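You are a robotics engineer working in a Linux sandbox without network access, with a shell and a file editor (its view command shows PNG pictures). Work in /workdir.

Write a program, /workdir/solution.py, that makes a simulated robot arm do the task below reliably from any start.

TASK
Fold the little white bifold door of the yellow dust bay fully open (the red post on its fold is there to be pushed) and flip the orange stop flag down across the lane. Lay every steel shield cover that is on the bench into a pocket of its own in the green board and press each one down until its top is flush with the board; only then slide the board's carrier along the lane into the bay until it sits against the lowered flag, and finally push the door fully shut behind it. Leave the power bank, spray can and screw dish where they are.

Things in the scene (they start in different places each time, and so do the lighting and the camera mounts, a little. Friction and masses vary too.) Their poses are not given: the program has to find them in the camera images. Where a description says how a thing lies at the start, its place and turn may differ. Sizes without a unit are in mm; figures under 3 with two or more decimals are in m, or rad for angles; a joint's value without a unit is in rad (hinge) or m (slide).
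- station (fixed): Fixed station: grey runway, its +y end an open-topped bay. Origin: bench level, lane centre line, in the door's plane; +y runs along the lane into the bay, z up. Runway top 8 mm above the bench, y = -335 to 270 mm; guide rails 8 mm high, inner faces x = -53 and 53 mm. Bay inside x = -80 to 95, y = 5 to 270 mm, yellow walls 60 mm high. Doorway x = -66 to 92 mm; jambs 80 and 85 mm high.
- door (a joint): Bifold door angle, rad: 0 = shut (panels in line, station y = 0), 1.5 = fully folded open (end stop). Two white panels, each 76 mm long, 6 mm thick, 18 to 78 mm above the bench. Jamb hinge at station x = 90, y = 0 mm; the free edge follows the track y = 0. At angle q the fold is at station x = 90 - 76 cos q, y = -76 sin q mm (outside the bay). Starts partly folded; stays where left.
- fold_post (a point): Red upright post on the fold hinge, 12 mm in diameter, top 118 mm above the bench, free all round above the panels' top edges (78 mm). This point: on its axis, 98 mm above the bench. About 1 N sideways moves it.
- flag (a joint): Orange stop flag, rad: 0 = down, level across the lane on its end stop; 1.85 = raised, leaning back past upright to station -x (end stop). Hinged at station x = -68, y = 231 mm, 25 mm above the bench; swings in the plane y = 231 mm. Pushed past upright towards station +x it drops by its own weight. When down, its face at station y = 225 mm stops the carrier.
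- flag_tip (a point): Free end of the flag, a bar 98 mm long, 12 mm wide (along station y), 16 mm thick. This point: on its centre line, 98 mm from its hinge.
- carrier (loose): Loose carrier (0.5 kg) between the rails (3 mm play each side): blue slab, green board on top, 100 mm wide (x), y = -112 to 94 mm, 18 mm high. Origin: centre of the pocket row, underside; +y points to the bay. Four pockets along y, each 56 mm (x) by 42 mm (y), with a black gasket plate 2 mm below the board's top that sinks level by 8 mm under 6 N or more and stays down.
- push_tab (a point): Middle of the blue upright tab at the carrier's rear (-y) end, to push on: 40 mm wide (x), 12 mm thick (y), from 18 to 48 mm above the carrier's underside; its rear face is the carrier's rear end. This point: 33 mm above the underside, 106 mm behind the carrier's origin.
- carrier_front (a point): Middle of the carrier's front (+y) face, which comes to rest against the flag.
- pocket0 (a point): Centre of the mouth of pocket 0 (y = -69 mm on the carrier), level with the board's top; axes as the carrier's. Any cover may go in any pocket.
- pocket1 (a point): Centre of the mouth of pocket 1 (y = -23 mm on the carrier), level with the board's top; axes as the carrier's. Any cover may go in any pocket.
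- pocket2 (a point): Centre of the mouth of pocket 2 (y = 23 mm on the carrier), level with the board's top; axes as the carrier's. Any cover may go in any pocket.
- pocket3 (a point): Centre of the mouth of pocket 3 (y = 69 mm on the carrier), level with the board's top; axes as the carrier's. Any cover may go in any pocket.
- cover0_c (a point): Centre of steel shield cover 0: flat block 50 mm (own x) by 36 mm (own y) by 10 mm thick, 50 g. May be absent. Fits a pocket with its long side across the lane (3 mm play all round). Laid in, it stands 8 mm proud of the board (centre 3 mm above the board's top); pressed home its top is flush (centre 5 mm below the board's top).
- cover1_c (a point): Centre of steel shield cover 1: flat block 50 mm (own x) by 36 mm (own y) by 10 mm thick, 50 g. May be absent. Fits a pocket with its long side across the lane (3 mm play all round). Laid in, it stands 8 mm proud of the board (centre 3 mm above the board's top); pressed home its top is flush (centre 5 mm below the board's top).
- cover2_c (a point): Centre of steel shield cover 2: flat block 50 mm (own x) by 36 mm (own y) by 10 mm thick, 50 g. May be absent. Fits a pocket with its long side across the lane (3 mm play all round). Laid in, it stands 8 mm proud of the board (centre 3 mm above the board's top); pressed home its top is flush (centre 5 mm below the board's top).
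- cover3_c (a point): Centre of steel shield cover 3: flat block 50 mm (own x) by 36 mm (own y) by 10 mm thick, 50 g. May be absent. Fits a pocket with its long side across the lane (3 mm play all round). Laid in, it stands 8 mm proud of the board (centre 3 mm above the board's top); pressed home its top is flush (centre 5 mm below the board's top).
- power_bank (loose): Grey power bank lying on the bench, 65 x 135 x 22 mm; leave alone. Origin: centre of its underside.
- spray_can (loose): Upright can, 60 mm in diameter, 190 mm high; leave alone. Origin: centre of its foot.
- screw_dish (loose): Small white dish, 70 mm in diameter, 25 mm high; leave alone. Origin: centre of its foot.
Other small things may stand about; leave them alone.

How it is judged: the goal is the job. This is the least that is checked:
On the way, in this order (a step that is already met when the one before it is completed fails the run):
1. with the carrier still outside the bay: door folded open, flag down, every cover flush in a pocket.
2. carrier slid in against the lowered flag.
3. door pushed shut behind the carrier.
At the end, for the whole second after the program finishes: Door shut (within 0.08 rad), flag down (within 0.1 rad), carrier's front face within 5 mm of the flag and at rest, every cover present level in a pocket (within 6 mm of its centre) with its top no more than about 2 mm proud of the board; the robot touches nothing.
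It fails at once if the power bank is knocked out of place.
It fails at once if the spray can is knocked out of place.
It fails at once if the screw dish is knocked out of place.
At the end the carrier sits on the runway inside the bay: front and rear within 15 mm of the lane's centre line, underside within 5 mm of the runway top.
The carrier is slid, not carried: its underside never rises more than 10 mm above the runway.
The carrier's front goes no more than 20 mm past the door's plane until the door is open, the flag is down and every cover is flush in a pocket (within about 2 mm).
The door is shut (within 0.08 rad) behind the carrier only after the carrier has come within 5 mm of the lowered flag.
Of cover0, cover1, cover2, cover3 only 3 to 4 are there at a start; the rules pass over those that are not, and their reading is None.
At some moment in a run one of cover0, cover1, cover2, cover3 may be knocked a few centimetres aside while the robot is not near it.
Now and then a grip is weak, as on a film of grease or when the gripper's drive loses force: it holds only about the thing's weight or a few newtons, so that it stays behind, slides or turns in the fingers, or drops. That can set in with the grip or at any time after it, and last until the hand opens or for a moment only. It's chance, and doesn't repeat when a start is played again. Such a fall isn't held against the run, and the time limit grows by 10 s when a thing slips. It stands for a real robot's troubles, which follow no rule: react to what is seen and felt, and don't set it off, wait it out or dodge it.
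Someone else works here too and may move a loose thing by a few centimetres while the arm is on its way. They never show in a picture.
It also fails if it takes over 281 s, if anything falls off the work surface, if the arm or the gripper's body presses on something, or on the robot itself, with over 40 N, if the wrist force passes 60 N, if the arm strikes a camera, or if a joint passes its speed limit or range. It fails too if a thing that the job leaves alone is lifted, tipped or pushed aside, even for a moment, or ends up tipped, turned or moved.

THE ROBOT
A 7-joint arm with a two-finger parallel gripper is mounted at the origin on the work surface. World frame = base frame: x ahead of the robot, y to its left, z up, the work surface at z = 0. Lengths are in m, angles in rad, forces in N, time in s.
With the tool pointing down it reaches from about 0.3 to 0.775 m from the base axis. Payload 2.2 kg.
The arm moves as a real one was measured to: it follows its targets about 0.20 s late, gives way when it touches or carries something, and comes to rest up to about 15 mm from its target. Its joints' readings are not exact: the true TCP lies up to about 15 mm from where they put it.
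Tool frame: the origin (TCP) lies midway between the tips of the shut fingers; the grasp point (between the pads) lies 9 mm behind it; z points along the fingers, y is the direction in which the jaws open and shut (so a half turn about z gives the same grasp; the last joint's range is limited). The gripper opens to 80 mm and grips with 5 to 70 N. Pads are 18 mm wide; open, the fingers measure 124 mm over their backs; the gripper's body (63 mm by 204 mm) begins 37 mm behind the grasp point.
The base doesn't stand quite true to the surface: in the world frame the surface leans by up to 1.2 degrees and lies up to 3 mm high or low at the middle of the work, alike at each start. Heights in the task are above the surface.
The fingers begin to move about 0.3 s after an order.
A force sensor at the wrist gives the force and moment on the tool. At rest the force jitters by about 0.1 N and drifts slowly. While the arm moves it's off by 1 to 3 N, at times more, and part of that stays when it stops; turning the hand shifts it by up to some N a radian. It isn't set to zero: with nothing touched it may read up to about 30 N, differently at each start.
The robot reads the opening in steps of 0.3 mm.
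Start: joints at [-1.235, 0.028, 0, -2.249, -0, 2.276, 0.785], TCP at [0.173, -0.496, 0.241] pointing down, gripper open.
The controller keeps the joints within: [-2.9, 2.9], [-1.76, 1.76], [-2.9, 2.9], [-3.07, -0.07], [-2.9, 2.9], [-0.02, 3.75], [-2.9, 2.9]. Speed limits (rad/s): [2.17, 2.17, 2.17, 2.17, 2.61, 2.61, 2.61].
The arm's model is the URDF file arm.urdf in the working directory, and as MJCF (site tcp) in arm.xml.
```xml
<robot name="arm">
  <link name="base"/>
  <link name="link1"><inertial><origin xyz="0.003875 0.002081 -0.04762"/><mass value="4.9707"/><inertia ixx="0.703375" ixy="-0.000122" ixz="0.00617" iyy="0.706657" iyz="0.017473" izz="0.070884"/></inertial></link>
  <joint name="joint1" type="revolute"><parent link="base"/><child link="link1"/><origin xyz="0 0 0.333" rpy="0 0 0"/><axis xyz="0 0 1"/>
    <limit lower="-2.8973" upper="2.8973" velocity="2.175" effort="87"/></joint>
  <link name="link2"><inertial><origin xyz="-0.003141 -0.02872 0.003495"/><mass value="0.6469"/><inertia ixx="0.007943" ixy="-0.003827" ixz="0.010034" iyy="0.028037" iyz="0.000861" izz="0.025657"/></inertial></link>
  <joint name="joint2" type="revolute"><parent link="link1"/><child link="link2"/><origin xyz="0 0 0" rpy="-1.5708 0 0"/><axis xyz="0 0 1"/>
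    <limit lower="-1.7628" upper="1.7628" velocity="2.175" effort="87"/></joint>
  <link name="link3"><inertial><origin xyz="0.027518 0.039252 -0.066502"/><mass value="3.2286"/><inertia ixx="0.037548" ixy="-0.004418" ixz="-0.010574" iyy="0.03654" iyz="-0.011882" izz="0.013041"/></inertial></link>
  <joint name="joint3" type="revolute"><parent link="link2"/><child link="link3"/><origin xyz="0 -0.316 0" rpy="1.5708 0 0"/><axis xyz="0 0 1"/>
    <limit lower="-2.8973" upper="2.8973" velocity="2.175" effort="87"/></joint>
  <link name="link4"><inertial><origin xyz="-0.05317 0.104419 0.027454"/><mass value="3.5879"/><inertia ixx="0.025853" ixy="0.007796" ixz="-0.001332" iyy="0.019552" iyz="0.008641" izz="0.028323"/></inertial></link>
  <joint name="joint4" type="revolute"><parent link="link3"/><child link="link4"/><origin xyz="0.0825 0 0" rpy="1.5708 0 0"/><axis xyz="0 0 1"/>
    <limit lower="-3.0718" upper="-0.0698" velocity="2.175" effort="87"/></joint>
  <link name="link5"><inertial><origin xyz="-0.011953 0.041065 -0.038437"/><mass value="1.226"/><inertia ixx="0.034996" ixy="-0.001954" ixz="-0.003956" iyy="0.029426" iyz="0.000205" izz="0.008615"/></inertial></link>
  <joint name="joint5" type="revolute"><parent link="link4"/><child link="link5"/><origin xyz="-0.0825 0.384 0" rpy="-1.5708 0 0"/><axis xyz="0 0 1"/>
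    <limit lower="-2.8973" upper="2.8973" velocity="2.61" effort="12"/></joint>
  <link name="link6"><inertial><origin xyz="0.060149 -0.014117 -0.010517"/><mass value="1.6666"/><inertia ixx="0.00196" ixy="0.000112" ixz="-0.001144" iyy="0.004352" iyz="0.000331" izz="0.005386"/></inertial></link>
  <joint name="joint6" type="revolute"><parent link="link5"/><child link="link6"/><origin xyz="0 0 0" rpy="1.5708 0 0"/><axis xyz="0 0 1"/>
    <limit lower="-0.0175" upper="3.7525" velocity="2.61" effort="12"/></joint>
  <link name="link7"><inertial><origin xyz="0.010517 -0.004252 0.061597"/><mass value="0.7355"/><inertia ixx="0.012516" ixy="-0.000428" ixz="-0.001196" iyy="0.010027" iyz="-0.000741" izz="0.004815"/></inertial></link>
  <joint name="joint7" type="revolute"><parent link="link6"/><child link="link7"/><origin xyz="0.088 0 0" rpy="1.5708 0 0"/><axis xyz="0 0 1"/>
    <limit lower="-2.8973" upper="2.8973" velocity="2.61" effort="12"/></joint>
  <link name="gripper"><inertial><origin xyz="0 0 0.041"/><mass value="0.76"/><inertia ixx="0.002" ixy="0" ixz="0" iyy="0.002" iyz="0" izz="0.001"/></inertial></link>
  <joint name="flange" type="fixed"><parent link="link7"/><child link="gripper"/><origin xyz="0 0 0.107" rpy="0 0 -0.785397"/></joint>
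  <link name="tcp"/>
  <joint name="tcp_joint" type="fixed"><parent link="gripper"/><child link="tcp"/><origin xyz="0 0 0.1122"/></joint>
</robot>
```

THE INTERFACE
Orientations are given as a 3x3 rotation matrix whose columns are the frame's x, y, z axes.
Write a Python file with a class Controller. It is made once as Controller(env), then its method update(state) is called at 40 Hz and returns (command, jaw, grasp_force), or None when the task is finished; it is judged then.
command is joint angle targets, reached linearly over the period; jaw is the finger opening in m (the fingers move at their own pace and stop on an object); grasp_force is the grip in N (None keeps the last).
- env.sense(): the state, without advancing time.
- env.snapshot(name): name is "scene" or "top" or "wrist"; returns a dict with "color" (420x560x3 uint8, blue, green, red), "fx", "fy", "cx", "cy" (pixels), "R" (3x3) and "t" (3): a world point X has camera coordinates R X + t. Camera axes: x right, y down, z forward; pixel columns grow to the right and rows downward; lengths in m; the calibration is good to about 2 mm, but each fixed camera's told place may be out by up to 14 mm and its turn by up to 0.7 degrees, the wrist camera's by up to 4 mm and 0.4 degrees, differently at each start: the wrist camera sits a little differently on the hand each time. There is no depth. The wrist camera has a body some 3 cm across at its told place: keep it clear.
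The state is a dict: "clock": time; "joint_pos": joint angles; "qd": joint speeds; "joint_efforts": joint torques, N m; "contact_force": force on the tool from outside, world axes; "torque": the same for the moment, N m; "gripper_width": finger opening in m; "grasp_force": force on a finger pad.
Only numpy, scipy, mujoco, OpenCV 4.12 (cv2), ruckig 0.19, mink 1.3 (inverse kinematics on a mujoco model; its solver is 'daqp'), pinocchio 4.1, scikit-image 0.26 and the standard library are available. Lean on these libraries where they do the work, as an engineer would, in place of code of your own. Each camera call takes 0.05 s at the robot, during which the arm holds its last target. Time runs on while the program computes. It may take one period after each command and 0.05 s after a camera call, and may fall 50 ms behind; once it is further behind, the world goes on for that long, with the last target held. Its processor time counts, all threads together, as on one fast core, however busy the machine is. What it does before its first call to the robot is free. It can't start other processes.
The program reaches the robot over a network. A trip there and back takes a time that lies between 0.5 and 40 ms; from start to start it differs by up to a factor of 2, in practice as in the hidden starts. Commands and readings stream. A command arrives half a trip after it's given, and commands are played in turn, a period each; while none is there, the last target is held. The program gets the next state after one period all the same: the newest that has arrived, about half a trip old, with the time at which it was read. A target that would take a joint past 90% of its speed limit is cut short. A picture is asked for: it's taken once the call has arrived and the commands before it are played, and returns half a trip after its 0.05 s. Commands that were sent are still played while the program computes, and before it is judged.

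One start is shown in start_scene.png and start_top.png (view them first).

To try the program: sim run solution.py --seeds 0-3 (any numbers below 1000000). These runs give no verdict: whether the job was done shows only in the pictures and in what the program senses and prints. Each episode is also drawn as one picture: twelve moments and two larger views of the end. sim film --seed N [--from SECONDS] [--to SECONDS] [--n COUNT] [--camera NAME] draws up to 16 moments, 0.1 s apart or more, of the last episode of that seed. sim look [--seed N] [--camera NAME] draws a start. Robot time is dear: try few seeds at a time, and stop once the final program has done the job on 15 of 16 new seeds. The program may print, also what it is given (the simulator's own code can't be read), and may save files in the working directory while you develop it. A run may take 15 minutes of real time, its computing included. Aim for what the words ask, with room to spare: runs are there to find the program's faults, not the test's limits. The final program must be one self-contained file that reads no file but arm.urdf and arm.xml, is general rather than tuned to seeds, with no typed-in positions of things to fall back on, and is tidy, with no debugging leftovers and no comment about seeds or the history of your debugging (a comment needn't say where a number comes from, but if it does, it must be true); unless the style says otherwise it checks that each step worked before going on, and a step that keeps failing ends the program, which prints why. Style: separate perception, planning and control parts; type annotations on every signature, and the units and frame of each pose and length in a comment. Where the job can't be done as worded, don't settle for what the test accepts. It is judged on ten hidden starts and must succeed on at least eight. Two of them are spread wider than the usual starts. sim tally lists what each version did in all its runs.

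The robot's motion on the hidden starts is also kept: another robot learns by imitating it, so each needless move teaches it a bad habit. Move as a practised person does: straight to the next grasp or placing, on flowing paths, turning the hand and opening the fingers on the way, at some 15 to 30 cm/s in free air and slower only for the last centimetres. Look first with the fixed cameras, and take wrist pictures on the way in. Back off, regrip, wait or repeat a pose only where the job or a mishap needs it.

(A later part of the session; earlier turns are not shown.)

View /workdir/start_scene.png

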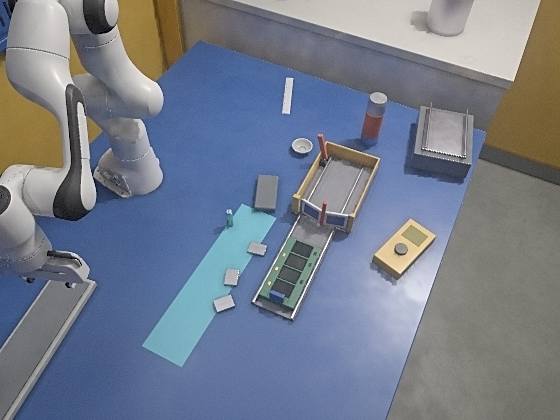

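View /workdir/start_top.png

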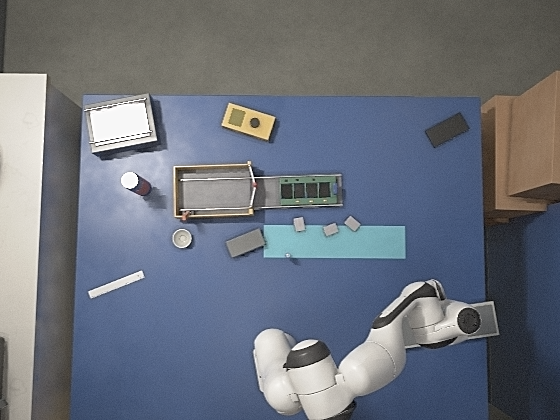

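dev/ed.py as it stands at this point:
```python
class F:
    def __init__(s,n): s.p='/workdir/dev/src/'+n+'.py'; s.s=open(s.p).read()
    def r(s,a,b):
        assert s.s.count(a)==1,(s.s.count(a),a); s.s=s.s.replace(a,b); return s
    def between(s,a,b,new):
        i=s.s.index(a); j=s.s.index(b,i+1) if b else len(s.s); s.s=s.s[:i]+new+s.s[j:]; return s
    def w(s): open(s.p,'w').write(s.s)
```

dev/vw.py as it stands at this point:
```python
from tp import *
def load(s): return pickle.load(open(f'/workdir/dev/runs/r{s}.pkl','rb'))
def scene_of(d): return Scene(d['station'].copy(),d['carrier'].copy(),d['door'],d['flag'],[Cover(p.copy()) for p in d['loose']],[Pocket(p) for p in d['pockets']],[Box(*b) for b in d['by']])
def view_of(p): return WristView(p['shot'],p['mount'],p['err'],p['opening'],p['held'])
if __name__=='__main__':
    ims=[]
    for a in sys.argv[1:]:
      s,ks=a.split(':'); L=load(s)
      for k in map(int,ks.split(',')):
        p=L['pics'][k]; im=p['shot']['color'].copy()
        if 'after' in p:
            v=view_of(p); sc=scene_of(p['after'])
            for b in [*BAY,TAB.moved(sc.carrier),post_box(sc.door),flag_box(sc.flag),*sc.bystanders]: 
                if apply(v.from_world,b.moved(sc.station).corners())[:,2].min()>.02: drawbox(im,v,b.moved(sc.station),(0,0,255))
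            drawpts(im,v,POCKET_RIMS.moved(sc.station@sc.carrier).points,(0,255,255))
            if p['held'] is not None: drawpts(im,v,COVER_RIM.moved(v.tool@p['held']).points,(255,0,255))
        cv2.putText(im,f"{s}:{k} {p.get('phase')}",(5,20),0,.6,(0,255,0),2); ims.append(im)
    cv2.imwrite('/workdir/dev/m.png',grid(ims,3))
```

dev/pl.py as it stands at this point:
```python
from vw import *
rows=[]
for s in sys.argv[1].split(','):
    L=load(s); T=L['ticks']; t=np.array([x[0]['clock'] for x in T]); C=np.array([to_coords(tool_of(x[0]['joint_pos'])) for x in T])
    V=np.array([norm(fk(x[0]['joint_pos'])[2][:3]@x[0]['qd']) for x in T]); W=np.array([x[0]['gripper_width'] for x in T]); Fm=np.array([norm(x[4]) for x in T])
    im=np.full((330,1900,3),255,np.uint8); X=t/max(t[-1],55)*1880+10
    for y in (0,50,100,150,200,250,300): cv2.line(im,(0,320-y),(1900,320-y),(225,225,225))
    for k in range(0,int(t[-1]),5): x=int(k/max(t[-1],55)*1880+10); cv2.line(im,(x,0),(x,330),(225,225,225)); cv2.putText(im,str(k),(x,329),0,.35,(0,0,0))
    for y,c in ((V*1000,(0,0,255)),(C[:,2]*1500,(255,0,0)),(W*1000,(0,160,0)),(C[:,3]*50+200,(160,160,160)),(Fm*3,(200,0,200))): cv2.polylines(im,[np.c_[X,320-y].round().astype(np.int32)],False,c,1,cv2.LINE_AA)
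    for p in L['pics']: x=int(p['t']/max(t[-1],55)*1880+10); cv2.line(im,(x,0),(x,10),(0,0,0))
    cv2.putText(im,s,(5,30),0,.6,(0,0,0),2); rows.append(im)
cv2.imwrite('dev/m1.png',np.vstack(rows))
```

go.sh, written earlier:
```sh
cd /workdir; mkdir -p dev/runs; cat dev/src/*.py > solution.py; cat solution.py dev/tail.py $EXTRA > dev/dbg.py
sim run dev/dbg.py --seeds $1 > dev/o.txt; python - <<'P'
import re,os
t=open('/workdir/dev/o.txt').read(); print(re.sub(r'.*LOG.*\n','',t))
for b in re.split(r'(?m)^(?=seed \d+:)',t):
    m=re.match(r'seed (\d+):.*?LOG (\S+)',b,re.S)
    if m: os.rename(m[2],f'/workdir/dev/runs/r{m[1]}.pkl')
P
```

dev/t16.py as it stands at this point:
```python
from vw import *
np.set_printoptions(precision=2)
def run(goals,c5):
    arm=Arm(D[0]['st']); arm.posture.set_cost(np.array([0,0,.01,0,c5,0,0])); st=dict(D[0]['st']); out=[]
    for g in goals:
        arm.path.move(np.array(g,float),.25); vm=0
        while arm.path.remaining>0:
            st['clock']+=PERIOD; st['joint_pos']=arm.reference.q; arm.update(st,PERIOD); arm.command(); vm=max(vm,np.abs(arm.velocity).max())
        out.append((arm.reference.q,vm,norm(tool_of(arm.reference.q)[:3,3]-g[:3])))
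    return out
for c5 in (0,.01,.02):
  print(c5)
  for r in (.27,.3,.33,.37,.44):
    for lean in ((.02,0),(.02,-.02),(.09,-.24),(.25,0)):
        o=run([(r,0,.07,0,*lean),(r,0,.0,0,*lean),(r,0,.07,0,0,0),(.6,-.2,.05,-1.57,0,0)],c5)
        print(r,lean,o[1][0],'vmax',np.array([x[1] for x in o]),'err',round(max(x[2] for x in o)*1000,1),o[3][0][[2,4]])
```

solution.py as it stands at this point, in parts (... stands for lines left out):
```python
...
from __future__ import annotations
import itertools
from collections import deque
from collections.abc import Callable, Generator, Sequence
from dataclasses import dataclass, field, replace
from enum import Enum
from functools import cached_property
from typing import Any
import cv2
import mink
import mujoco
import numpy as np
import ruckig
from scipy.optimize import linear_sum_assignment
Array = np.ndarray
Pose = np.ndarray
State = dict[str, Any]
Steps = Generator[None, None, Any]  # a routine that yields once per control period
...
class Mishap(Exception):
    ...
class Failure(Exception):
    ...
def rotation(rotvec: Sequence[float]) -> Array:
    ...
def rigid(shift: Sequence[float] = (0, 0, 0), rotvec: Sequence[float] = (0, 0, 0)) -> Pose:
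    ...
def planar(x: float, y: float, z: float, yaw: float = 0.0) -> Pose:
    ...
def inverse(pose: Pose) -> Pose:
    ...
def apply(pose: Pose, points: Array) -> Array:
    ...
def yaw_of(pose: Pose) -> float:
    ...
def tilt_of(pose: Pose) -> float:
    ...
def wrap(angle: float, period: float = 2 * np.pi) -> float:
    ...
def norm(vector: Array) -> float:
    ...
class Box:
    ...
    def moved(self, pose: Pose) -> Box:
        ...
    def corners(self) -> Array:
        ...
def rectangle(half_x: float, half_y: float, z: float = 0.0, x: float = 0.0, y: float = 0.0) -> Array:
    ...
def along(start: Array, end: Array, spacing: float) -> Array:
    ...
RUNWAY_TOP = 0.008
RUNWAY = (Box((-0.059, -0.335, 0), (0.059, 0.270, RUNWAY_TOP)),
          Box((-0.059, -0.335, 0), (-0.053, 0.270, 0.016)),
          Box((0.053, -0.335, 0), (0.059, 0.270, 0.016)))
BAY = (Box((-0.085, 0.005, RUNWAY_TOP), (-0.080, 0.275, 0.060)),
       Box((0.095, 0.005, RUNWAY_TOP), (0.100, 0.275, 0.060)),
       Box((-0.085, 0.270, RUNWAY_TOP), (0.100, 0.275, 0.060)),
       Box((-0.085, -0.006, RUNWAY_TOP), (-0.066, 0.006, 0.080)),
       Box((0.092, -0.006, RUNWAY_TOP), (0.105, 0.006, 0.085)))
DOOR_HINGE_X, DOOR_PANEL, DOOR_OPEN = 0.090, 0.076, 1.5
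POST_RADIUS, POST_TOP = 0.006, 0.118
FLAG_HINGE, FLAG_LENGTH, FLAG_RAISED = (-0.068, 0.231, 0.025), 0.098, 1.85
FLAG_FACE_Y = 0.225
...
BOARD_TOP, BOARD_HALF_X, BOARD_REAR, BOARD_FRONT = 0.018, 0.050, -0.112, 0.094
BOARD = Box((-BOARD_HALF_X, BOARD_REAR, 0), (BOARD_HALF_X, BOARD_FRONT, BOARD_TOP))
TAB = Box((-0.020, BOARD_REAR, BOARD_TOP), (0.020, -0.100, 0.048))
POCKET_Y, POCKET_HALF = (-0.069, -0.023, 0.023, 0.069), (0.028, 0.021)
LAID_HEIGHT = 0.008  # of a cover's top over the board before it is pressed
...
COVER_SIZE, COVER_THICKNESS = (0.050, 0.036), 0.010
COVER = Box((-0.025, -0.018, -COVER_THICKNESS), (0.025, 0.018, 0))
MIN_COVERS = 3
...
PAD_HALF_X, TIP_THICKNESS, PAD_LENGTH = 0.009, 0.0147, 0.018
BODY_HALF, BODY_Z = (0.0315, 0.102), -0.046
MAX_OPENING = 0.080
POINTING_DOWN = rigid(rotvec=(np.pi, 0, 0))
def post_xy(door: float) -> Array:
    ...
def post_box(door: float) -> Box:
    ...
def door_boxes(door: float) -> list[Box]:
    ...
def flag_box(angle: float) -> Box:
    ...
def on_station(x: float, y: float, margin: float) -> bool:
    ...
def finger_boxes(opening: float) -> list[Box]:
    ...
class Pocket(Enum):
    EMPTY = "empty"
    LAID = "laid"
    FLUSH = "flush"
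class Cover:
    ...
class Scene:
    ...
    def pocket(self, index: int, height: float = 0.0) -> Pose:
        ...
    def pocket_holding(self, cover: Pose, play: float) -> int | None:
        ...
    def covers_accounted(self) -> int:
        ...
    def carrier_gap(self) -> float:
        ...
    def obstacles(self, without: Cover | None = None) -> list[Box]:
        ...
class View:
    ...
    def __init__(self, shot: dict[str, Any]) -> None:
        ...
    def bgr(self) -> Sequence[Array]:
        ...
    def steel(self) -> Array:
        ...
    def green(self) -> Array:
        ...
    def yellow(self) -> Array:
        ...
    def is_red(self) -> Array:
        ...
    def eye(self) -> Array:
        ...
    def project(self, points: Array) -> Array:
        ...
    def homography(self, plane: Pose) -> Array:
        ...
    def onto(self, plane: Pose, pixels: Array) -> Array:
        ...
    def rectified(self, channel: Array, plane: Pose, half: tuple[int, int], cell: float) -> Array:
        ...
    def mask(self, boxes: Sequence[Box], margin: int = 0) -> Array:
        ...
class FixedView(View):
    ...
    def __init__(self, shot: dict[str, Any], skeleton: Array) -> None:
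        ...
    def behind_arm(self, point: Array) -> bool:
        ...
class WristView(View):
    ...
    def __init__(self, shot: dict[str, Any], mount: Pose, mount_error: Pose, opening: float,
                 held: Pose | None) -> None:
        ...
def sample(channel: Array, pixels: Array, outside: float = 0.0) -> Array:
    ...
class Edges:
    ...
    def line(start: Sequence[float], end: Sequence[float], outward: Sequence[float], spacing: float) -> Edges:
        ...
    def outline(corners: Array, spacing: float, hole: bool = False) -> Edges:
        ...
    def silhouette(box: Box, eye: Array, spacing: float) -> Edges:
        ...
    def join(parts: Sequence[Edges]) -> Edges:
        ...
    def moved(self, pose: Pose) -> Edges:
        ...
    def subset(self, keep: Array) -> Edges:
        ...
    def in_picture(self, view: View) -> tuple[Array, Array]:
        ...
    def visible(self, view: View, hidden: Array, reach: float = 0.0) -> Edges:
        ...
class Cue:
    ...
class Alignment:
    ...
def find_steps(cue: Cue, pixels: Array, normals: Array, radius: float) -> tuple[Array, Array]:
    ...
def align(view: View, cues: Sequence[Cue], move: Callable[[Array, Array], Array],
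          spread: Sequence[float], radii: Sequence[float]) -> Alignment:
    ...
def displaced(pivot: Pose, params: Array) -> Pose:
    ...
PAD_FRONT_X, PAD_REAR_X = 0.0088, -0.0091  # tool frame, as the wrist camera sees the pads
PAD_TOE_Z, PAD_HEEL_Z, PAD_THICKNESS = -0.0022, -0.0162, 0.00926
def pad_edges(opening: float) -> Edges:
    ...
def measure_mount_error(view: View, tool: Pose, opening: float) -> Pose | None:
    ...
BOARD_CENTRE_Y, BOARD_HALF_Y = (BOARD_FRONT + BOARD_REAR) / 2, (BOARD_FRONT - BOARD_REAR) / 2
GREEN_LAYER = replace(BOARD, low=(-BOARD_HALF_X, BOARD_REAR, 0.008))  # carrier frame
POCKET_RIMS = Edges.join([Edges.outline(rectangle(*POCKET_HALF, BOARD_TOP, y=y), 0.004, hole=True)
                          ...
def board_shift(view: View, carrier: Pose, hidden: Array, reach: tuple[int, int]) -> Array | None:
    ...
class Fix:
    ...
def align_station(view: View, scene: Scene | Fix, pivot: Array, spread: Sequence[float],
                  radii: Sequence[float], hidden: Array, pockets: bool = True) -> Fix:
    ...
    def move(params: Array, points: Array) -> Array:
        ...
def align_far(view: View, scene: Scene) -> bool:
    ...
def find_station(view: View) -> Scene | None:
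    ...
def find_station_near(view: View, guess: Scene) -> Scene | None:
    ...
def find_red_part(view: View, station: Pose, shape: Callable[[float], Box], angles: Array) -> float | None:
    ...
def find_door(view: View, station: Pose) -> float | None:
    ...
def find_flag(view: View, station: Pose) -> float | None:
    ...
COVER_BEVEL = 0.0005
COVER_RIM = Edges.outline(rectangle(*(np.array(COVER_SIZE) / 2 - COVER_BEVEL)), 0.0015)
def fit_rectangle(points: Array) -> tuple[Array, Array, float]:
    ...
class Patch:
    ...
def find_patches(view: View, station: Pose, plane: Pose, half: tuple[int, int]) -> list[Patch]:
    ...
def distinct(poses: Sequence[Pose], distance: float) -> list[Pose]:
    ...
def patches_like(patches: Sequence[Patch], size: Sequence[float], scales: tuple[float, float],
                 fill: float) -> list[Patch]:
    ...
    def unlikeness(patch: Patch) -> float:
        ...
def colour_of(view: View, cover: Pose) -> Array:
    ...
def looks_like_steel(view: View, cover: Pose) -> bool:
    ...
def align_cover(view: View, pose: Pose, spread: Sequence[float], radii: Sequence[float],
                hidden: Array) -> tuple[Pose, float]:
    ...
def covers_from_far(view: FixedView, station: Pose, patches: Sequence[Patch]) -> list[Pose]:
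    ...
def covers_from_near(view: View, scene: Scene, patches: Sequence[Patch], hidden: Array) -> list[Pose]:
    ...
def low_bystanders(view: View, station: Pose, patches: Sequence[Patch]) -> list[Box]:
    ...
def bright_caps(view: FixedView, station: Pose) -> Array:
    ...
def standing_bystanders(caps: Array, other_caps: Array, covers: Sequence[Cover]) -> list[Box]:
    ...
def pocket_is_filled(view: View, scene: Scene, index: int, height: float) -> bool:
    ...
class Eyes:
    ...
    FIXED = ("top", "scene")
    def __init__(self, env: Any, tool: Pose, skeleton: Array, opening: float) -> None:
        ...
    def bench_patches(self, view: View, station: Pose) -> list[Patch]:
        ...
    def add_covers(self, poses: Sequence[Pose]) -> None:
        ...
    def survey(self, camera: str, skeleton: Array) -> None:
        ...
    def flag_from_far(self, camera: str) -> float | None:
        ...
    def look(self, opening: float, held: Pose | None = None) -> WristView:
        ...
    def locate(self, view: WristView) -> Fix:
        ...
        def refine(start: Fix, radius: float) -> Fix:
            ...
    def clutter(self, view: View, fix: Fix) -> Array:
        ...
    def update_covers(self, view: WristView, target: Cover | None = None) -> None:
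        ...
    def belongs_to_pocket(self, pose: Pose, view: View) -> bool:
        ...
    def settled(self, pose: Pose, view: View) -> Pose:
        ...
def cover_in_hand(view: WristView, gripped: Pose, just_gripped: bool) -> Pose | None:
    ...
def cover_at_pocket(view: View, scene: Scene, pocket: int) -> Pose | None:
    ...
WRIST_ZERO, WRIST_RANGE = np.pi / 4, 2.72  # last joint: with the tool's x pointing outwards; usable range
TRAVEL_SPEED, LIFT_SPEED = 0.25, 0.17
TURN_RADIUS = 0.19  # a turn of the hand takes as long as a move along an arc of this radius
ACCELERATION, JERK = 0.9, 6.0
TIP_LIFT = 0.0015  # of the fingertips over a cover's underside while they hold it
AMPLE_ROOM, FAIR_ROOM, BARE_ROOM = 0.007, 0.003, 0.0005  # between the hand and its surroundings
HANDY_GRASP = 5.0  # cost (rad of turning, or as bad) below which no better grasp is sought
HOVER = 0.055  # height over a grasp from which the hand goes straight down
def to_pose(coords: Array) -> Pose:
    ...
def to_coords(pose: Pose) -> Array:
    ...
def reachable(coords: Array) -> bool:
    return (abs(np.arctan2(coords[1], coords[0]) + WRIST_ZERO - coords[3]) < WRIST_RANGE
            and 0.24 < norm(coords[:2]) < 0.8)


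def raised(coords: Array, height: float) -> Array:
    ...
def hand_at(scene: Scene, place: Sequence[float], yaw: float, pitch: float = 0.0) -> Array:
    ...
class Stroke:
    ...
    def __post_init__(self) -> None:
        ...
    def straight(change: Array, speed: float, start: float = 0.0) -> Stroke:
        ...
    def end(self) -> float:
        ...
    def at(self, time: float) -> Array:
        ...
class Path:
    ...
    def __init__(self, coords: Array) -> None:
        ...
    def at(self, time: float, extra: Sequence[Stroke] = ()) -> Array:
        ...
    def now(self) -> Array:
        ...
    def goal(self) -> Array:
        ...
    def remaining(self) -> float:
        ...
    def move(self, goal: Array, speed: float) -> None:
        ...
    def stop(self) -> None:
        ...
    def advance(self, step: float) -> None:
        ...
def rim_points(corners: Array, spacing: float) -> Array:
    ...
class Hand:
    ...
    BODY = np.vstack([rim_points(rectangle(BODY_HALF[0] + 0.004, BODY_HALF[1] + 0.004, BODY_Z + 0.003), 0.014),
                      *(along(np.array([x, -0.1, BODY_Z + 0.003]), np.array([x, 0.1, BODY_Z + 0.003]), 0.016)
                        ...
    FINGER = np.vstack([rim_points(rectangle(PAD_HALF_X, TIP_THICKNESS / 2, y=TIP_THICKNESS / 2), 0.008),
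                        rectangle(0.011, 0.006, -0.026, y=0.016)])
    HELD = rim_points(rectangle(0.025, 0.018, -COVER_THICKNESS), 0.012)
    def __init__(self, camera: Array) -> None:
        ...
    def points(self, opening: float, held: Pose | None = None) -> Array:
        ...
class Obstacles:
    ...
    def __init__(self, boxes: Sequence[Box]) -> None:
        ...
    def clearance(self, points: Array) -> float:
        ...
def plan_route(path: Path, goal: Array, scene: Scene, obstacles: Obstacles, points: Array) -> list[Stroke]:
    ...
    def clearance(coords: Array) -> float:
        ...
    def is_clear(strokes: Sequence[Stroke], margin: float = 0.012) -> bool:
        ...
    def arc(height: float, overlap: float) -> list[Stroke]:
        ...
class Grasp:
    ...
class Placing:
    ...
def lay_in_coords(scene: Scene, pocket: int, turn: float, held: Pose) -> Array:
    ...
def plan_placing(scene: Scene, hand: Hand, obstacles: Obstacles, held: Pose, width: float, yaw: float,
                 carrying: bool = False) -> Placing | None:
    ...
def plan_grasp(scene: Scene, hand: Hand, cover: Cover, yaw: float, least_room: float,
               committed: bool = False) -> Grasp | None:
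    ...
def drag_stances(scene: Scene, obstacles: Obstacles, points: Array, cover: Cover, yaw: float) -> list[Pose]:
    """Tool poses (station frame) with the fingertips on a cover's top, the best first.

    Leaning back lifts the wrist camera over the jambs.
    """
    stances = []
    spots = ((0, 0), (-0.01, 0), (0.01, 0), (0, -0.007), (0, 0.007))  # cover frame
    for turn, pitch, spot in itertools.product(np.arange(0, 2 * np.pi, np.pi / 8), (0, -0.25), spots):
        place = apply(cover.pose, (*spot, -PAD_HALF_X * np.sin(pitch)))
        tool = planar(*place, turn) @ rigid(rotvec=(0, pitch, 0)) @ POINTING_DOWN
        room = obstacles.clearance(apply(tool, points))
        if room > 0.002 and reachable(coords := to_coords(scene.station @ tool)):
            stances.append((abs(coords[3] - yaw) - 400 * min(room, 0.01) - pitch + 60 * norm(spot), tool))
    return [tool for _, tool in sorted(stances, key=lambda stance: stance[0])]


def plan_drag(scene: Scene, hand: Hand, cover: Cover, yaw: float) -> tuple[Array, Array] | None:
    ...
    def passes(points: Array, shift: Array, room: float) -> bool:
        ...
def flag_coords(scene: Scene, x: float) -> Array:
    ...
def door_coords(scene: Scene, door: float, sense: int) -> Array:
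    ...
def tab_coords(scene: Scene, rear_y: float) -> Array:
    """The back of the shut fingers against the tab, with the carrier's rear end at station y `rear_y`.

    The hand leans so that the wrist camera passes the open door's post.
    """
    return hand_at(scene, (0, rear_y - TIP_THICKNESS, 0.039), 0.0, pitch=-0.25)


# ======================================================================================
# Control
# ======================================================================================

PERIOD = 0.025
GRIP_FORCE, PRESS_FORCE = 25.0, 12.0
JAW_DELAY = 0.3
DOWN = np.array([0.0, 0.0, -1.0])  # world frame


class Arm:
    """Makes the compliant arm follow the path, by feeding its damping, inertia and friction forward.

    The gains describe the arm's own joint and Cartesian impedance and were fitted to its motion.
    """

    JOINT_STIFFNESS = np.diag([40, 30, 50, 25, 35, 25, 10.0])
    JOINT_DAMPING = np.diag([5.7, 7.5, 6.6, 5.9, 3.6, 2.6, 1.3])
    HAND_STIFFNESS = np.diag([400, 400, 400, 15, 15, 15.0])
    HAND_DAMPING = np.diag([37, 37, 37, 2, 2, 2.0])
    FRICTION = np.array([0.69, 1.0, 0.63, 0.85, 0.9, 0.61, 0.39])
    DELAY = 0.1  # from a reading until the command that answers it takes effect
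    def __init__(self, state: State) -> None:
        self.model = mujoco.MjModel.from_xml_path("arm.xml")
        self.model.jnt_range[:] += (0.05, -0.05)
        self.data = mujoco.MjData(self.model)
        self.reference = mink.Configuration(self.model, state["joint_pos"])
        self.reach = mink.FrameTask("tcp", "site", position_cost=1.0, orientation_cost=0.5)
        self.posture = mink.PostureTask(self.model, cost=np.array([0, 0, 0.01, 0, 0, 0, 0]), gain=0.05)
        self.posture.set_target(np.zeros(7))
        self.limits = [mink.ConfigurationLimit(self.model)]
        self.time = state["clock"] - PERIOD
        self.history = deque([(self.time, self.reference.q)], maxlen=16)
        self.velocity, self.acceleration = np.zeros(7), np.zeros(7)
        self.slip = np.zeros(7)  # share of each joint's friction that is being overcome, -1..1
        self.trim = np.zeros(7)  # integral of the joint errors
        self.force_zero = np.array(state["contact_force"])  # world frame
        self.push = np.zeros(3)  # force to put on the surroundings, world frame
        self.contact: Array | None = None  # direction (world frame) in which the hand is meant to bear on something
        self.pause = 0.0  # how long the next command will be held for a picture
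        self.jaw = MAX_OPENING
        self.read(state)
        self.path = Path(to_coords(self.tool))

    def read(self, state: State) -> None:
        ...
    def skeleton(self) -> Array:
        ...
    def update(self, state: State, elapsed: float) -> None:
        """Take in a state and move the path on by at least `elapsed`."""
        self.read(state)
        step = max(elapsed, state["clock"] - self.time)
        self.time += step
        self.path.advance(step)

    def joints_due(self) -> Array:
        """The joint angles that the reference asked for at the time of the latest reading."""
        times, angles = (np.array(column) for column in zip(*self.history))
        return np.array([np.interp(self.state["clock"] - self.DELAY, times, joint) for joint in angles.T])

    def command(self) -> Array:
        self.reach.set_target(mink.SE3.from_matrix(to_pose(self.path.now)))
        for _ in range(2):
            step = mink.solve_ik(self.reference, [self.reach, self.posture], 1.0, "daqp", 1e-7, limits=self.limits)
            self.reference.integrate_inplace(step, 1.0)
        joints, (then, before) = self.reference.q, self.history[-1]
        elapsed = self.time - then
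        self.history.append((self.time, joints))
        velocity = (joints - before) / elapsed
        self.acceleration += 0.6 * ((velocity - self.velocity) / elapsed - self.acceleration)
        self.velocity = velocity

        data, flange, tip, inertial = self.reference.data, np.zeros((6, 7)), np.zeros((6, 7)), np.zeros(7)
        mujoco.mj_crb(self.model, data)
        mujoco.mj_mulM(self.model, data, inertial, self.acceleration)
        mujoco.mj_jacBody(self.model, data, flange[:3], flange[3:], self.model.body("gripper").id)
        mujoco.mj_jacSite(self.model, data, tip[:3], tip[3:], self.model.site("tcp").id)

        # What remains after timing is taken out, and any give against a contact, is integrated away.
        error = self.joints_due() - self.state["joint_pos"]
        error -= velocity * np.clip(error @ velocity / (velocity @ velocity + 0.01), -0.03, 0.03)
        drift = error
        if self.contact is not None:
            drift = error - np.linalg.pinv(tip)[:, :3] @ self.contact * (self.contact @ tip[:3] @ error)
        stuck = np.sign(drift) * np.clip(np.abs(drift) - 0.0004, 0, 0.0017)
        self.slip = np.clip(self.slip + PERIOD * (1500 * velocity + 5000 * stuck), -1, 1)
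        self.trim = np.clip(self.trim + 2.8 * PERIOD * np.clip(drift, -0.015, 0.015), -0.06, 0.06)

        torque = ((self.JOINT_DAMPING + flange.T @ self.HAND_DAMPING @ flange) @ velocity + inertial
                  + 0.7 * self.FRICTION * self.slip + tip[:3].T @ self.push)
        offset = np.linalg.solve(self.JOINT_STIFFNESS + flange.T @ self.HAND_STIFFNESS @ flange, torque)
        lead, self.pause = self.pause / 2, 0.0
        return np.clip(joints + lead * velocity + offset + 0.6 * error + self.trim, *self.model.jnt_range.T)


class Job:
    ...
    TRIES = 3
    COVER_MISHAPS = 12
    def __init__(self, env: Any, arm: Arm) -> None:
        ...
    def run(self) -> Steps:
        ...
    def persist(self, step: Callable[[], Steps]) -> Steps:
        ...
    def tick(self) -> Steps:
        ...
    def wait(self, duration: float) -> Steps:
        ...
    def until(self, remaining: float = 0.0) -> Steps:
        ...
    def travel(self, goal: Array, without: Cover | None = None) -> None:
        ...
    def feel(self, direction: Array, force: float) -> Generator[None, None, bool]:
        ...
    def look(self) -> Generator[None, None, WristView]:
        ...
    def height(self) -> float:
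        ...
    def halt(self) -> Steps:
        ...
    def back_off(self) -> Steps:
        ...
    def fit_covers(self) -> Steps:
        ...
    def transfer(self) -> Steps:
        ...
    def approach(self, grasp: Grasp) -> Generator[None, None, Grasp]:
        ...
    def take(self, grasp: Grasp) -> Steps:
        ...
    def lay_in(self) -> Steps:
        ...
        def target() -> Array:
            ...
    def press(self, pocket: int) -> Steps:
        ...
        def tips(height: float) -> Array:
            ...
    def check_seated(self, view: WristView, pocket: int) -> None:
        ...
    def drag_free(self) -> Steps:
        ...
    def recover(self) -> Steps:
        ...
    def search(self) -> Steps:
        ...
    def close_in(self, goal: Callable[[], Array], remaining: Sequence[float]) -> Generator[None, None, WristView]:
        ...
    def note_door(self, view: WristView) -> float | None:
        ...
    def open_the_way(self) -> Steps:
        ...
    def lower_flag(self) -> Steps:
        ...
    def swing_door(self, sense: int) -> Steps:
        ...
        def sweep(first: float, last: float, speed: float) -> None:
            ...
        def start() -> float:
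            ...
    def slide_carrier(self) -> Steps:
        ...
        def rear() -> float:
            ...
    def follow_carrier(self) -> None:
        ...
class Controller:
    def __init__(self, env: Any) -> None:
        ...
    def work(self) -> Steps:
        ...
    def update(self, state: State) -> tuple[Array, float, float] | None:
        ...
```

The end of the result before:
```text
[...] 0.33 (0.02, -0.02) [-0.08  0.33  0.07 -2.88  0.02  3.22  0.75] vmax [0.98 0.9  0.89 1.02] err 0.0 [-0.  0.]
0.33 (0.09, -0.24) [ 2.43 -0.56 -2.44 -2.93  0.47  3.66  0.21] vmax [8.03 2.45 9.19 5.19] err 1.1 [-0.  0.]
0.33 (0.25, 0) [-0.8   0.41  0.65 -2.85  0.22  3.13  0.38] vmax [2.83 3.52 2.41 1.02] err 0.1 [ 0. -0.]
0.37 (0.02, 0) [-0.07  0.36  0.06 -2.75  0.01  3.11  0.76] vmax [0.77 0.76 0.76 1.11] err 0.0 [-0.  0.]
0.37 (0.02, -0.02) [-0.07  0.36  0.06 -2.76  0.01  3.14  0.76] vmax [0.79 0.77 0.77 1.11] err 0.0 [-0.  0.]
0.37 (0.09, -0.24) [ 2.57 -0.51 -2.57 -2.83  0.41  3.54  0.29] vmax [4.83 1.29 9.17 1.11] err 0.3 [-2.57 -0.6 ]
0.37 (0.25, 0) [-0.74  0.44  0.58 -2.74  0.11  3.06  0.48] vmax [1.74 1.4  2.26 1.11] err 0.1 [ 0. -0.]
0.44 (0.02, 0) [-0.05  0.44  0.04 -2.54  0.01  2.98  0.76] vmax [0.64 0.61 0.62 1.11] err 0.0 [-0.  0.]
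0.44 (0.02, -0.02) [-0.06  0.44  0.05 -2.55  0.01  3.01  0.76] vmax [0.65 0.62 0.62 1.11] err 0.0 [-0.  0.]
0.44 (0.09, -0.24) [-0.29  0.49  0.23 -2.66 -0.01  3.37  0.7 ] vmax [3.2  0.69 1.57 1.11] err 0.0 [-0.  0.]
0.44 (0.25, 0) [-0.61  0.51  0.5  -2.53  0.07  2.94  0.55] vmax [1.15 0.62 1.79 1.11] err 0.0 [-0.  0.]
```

```bash
cd /workdir && grep -n "<joint" arm.xml | head -3; cat > dev/e8.py <<'E'
from ed import F
F('4_ctrl').r('''        self.posture = mink.PostureTask(self.model, cost=np.array([0, 0, 0.01, 0, 0, 0, 0]), gain=0.05)
        self.posture.set_target(np.zeros(7))
        self.limits = [mink.ConfigurationLimit(self.model)]
''','''        # Keeping joints 3 and 5 both near zero steers the arm clear of the stretched wrist's singularity.
        self.posture = mink.PostureTask(self.model, cost=np.array([0, 0, 0.01, 0, 0.013, 0, 0]), gain=0.05)
        self.posture.set_target(np.zeros(7))
        speeds = {self.model.joint(i).name: speed for i, speed in enumerate(self.TOP_SPEED)}
        self.limits = [mink.ConfigurationLimit(self.model), mink.VelocityLimit(self.model, speeds)]
        self.lagging = False  # whether the limits keep the reference from following the path
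''').r('''    DELAY = 0.1 ''','''    TOP_SPEED = (1.2, 1.2, 1.2, 1.2, 1.5, 1.5, 1.8)  # of the joints, rad/s
    DELAY = 0.1 ''').r('''        self.path.advance(step)
''','''        self.path.advance(0.3 * step if self.lagging else step)
''').r('''        self.reach.set_target(mink.SE3.from_matrix(to_pose(self.path.now)))
        for _ in range(2):
            step = mink.solve_ik(self.reference, [self.reach, self.posture], 1.0, "daqp", 1e-7, limits=self.limits)
            self.reference.integrate_inplace(step, 1.0)
        joints, (then, before) = self.reference.q, self.history[-1]
        elapsed = self.time - then
        self.history.append((self.time, joints))
''','''        """Joint targets for the next period."""
        then, before = self.history[-1]
        elapsed = self.time - then
        joints = self.solve(rigid(self.give_way()) @ to_pose(self.path.now), elapsed)
        self.history.append((self.time, joints))
''').r('''    def command(self)''','''    def give_way(self) -> Array:
        """A shift of the hand (world frame) that eases forces across a level push and fades after it."""
        if self.contact is None or abs(self.contact[2]) > 0.5:
            self.give *= 0.93
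        else:
            across = self.force - (self.force @ self.contact) * self.contact
            self.give += 0.003 * PERIOD * across * (1 - 3 / max(norm(across), 3))
        return self.give.clip(-0.005, 0.005, out=self.give)

    def solve(self, tool: Pose, elapsed: float) -> Array:
        """Move the reference's joints towards a tool pose (world frame) as far as `elapsed` allows."""
        self.reach.set_target(mink.SE3.from_matrix(tool))
        for _ in range(2):
            speeds = mink.solve_ik(self.reference, [self.reach, self.posture], elapsed / 2, "daqp", 1e-7,
                                   limits=self.limits)
            self.reference.integrate_inplace(speeds, elapsed / 2)
        self.lagging = norm(self.reach.compute_error(self.reference) * (1, 1, 1, 0.1, 0.1, 0.1)) > 0.002
        return self.reference.q

    def command(self)''').r('''        self.contact: Array | None''','''        self.give = np.zeros(3)  # world frame
        self.contact: Array | None''').w()
F('3_plan').r("TIP_THICKNESS, 0.039)","TIP_THICKNESS, 0.042)").r('''        room = obstacles.clearance(apply(tool, points))
        if room > 0.002 and reachable(coords''','''        room = obstacles.clearance(apply(tool, points))
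        if room > 0.002 and reachable(coords''').r('''    return (abs(np.arctan2(coords[1], coords[0]) + WRIST_ZERO - coords[3]) < WRIST_RANGE
            and 0.24 < norm(coords[:2]) < 0.8)
''','''    """Whether the arm gets there; close to its base it cannot lean the hand much."""
    return (abs(np.arctan2(coords[1], coords[0]) + WRIST_ZERO - coords[3]) < WRIST_RANGE
            and 0.26 + 0.55 * norm(coords[4:]) < norm(coords[:2]) < 0.8)
''').w()
E
PYTHONPATH=dev python dev/e8.py; sed -i 's/for c5 in (0,.01,.02)/for c5 in (.013,)/' dev/t16.py; python dev/t16.py; python dev/t13.py 1
```

```text
5:      <joint name="joint1" axis="0 0 1" range="-2.8973 2.8973" armature="0.186"/>
8:        <joint name="joint2" axis="0 0 1" range="-1.7628 1.7628" armature="0.12"/>
11:          <joint name="joint3" axis="0 0 1" range="-2.8973 2.8973" armature="0.113"/>
0.013
0.27 (0.02, 0) [-1.64 -0.68  2.12 -2.85  1.76  2.55 -0.4 ] vmax [1.42 1.5  1.5  1.5 ] err 0.3 [2.14 1.08]
0.27 (0.02, -0.02) [-1.63 -0.68  2.13 -2.85  1.8   2.55 -0.43] vmax [1.41 1.5  1.5  1.5 ] err 0.3 [2.14 1.08]
0.27 (0.09, -0.24) [ 0.32  0.31 -0.18 -2.76  2.59  2.94 -1.65] vmax [1.76 1.8  1.8  1.5 ] err 23.7 [-0.13  0.13]
0.27 (0.25, 0) [-0.45  0.32  0.52 -2.84  1.46  3.05 -0.62] vmax [1.2  1.56 1.8  1.5 ] err 23.9 [-0.13  0.13]
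0.3 (0.02, 0) [-0.09  0.3   0.07 -2.95  0.01  3.25  0.75] vmax [1.2  1.2  1.   0.93] err 0.8 [-0.  0.]
0.3 (0.02, -0.02) [ 0.03  0.34 -0.25 -2.89 -0.85  3.28  1.43] vmax [1.27 1.5  1.5  0.93] err 0.7 [-0.  0.]
0.3 (0.09, -0.24) [ 0.27  0.34 -0.13 -2.68  2.51  2.98 -1.57] vmax [1.8 1.8 1.8 1.5] err 11.7 [-0.01  0.01]
0.3 (0.25, 0) [-0.41  0.33  0.47 -2.8   1.25  3.03 -0.42] vmax [1.2  1.46 1.8  0.93] err 0.7 [-0.  0.]
0.33 (0.02, 0) [-0.08  0.32  0.07 -2.87  0.02  3.19  0.75] vmax [0.74 0.88 0.87 0.97] err 0.0 [-0.01  0.01]
0.33 (0.02, -0.02) [-0.08  0.33  0.07 -2.88  0.02  3.22  0.75] vmax [0.75 0.9  0.89 0.97] err 0.0 [-0.01  0.01]
0.33 (0.09, -0.24) [ 0.92  0.46 -0.65 -2.69  2.17  2.81 -1.02] vmax [1.5  1.51 1.58 1.5 ] err 0.3 [-0.1  0.1]
0.33 (0.25, 0) [-0.55  0.37  0.56 -2.78  0.88  3.06 -0.12] vmax [0.99 1.48 1.8  0.97] err 0.1 [-0.01  0.01]
0.37 (0.02, 0) [-0.06  0.36  0.06 -2.75  0.02  3.11  0.75] vmax [0.67 0.76 0.76 1.04] err 0.0 [-0.03  0.03]
0.37 (0.02, -0.02) [-0.07  0.36  0.06 -2.76  0.02  3.14  0.75] vmax [0.68 0.77 0.76 1.04] err 0.0 [-0.03  0.03]
0.37 (0.09, -0.24) [ 0.63  0.44 -0.41 -2.58  2.07  2.92 -1.  ] vmax [1.5  1.62 1.66 1.29] err 0.2 [-0.06  0.06]
0.37 (0.25, 0) [-0.59  0.41  0.53 -2.72  0.48  3.04  0.21] vmax [0.73 1.5  1.49 1.04] err 0.0 [-0.03  0.03]
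0.44 (0.02, 0) [-0.05  0.44  0.04 -2.54  0.02  2.98  0.76] vmax [0.61 0.61 0.61 1.04] err 0.0 [-0.03  0.03]
0.44 (0.02, -0.02) [-0.05  0.44  0.04 -2.55  0.02  3.01  0.76] vmax [0.61 0.62 0.62 1.04] err 0.0 [-0.03  0.03]
0.44 (0.09, -0.24) [-0.29  0.49  0.22 -2.66 -0.03  3.37  0.72] vmax [1.5  0.93 1.5  1.04] err 0.0 [-0.03  0.03]
0.44 (0.25, 0) [-0.55  0.49  0.46 -2.53  0.18  2.94  0.46] vmax [0.61 0.72 1.17 1.04] err 0.0 [-0.03  0.03]
[-0.3  -0.62] [-0.01  0.09]
[-0.05 -0.05 -0.04 -0.04 -0.03 -0.03 -0.03 -0.03 -0.02 -0.02 -0.01 -0.01] [-0.03 -0.01 -0.    0.    0.01  0.01  0.02  0.02  0.02  0.03  0.04  0.09]
222 33 0
```

```bash
cd /workdir && cat > dev/sm.py <<'E'
from vw import *
np.set_printoptions(precision=2)
for s in sys.argv[1].split(','):
    L=load(s); T=L['ticks']; qd=np.abs([x[0]['qd'] for x in T])/[2.17,2.17,2.17,2.17,2.61,2.61,2.61]; i,j=np.unravel_index(qd.argmax(),qd.shape)
    q=np.array([x[0]['joint_pos'] for x in T]); f=np.array([norm(x[4]) for x in T]); f2=np.minimum(f[1:],f[:-1]); k=f2.argmax()
    sl=np.array([x[4] for x in T if x[6]=='slide_carrier'] or [[0,0,0]])
    print(s,'qd %.2f j%d t%.1f %s'%(qd.max(),j+1,T[i][1],T[i][6]),'|q3| %.2f |q5| %.2f'%(abs(q[:,2]).max(),abs(q[:,4]).max()),'F %.0f t%.1f %s'%(f2.max(),T[k][1],T[k][6]),'slideF',np.abs(sl).max(0),'drags',sum('drag_free' in e[1] for e in L['ev']), 'doors',[e[1].split()[1][:5] for e in L['ev'] if e[1].startswith('  door')])
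E
python dev/sm.py 0,9; bash dev/go.sh 17,2,10; python dev/sm.py 17,2,10;  python dev/pl.py 17,2,10
```

View /workdir/dev/m1.png

```text
0 qd 0.72 j7 t9.6 approach |q3| 0.01 |q5| 0.66 F 13 t34.1 press slideF [2.4  9.12 6.23] drags 1 doors ['None', 'None', 'None', 'None', 'None', 'None', 'None', 'None', '1.524', '0.029']
9 qd 0.84 j5 t26.8 drag_free |q3| 0.01 |q5| 1.70 F 12 t25.0 press slideF [5.84 8.91 7.38] drags 1 doors ['None', 'None', 'None', 'None', 'None', 'None', 'None', 'None', '1.527', 'None']
seed 17: ran (56.45 s, 0.22 s of it while the program computed)
  peaks (forces smoothed over 0.04 s; joint_speed as a share of its limit): {'wrist_N': 13.06, 'joint_speed': 0.65}; upsets: ['cover2 knocked at 41.4 s']
  printed:
    54.9 done: covers flush, carrier against the flag, door shut
seed 2: ran (61.21 s, 0.12 s of it while the program computed)
  peaks (forces smoothed over 0.04 s; joint_speed as a share of its limit): {'wrist_N': 14.29, 'joint_speed': 0.59}; upsets: ['cover0 was moved 19 mm at 3.8 s', 'cover3 knocked at 56.0 s']
  printed:
    11.8 trying again: the cover slipped out of the fingers
    15.1 trying again: the cover slipped out of the fingers
    44.9 trying again: the flag is not down
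    59.7 done: covers flush, carrier against the flag, door shut
seed 10: ran (53.17 s, 0.08 s of it while the program computed)
  peaks (forces smoothed over 0.04 s; joint_speed as a share of its limit): {'wrist_N': 13.4, 'joint_speed': 0.61}; upsets: ['cover1 knocked at 25.1 s']
  printed:
    51.7 done: covers flush, carrier against the flag, door shut
seed 2 drawn, picture: /workdir/pics/film_34_2.png
seed 10 drawn, picture: /workdir/pics/film_34_10.png
seed 17 drawn, picture: /workdir/pics/film_34_17.png
3 run

17 qd 0.65 j6 t31.4 take |q3| 0.48 |q5| 0.27 F 13 t8.2 press slideF [2.24 9.95 7.85] drags 2 doors ['None', 'None', 'None', 'None', 'None', 'None', 'None', 'None', '1.534', '0.035']
2 qd 0.59 j4 t56.3 swing_door |q3| 0.28 |q5| 0.35 F 15 t38.1 press slideF [2.95 8.89 8.92] drags 0 doors ['None', 'None', 'None', 'None', 'None', 'None', 'None', 'None', 'None', '1.514', '1.546', '0.044']
10 qd 0.61 j7 t9.4 take |q3| 0.26 |q5| 0.36 F 13 t15.4 press slideF [2.13 8.84 4.19] drags 1 doors ['None', 'None', 'None', 'None', 'None', 'None', 'None', '1.525', '1.288', '0.023']
```

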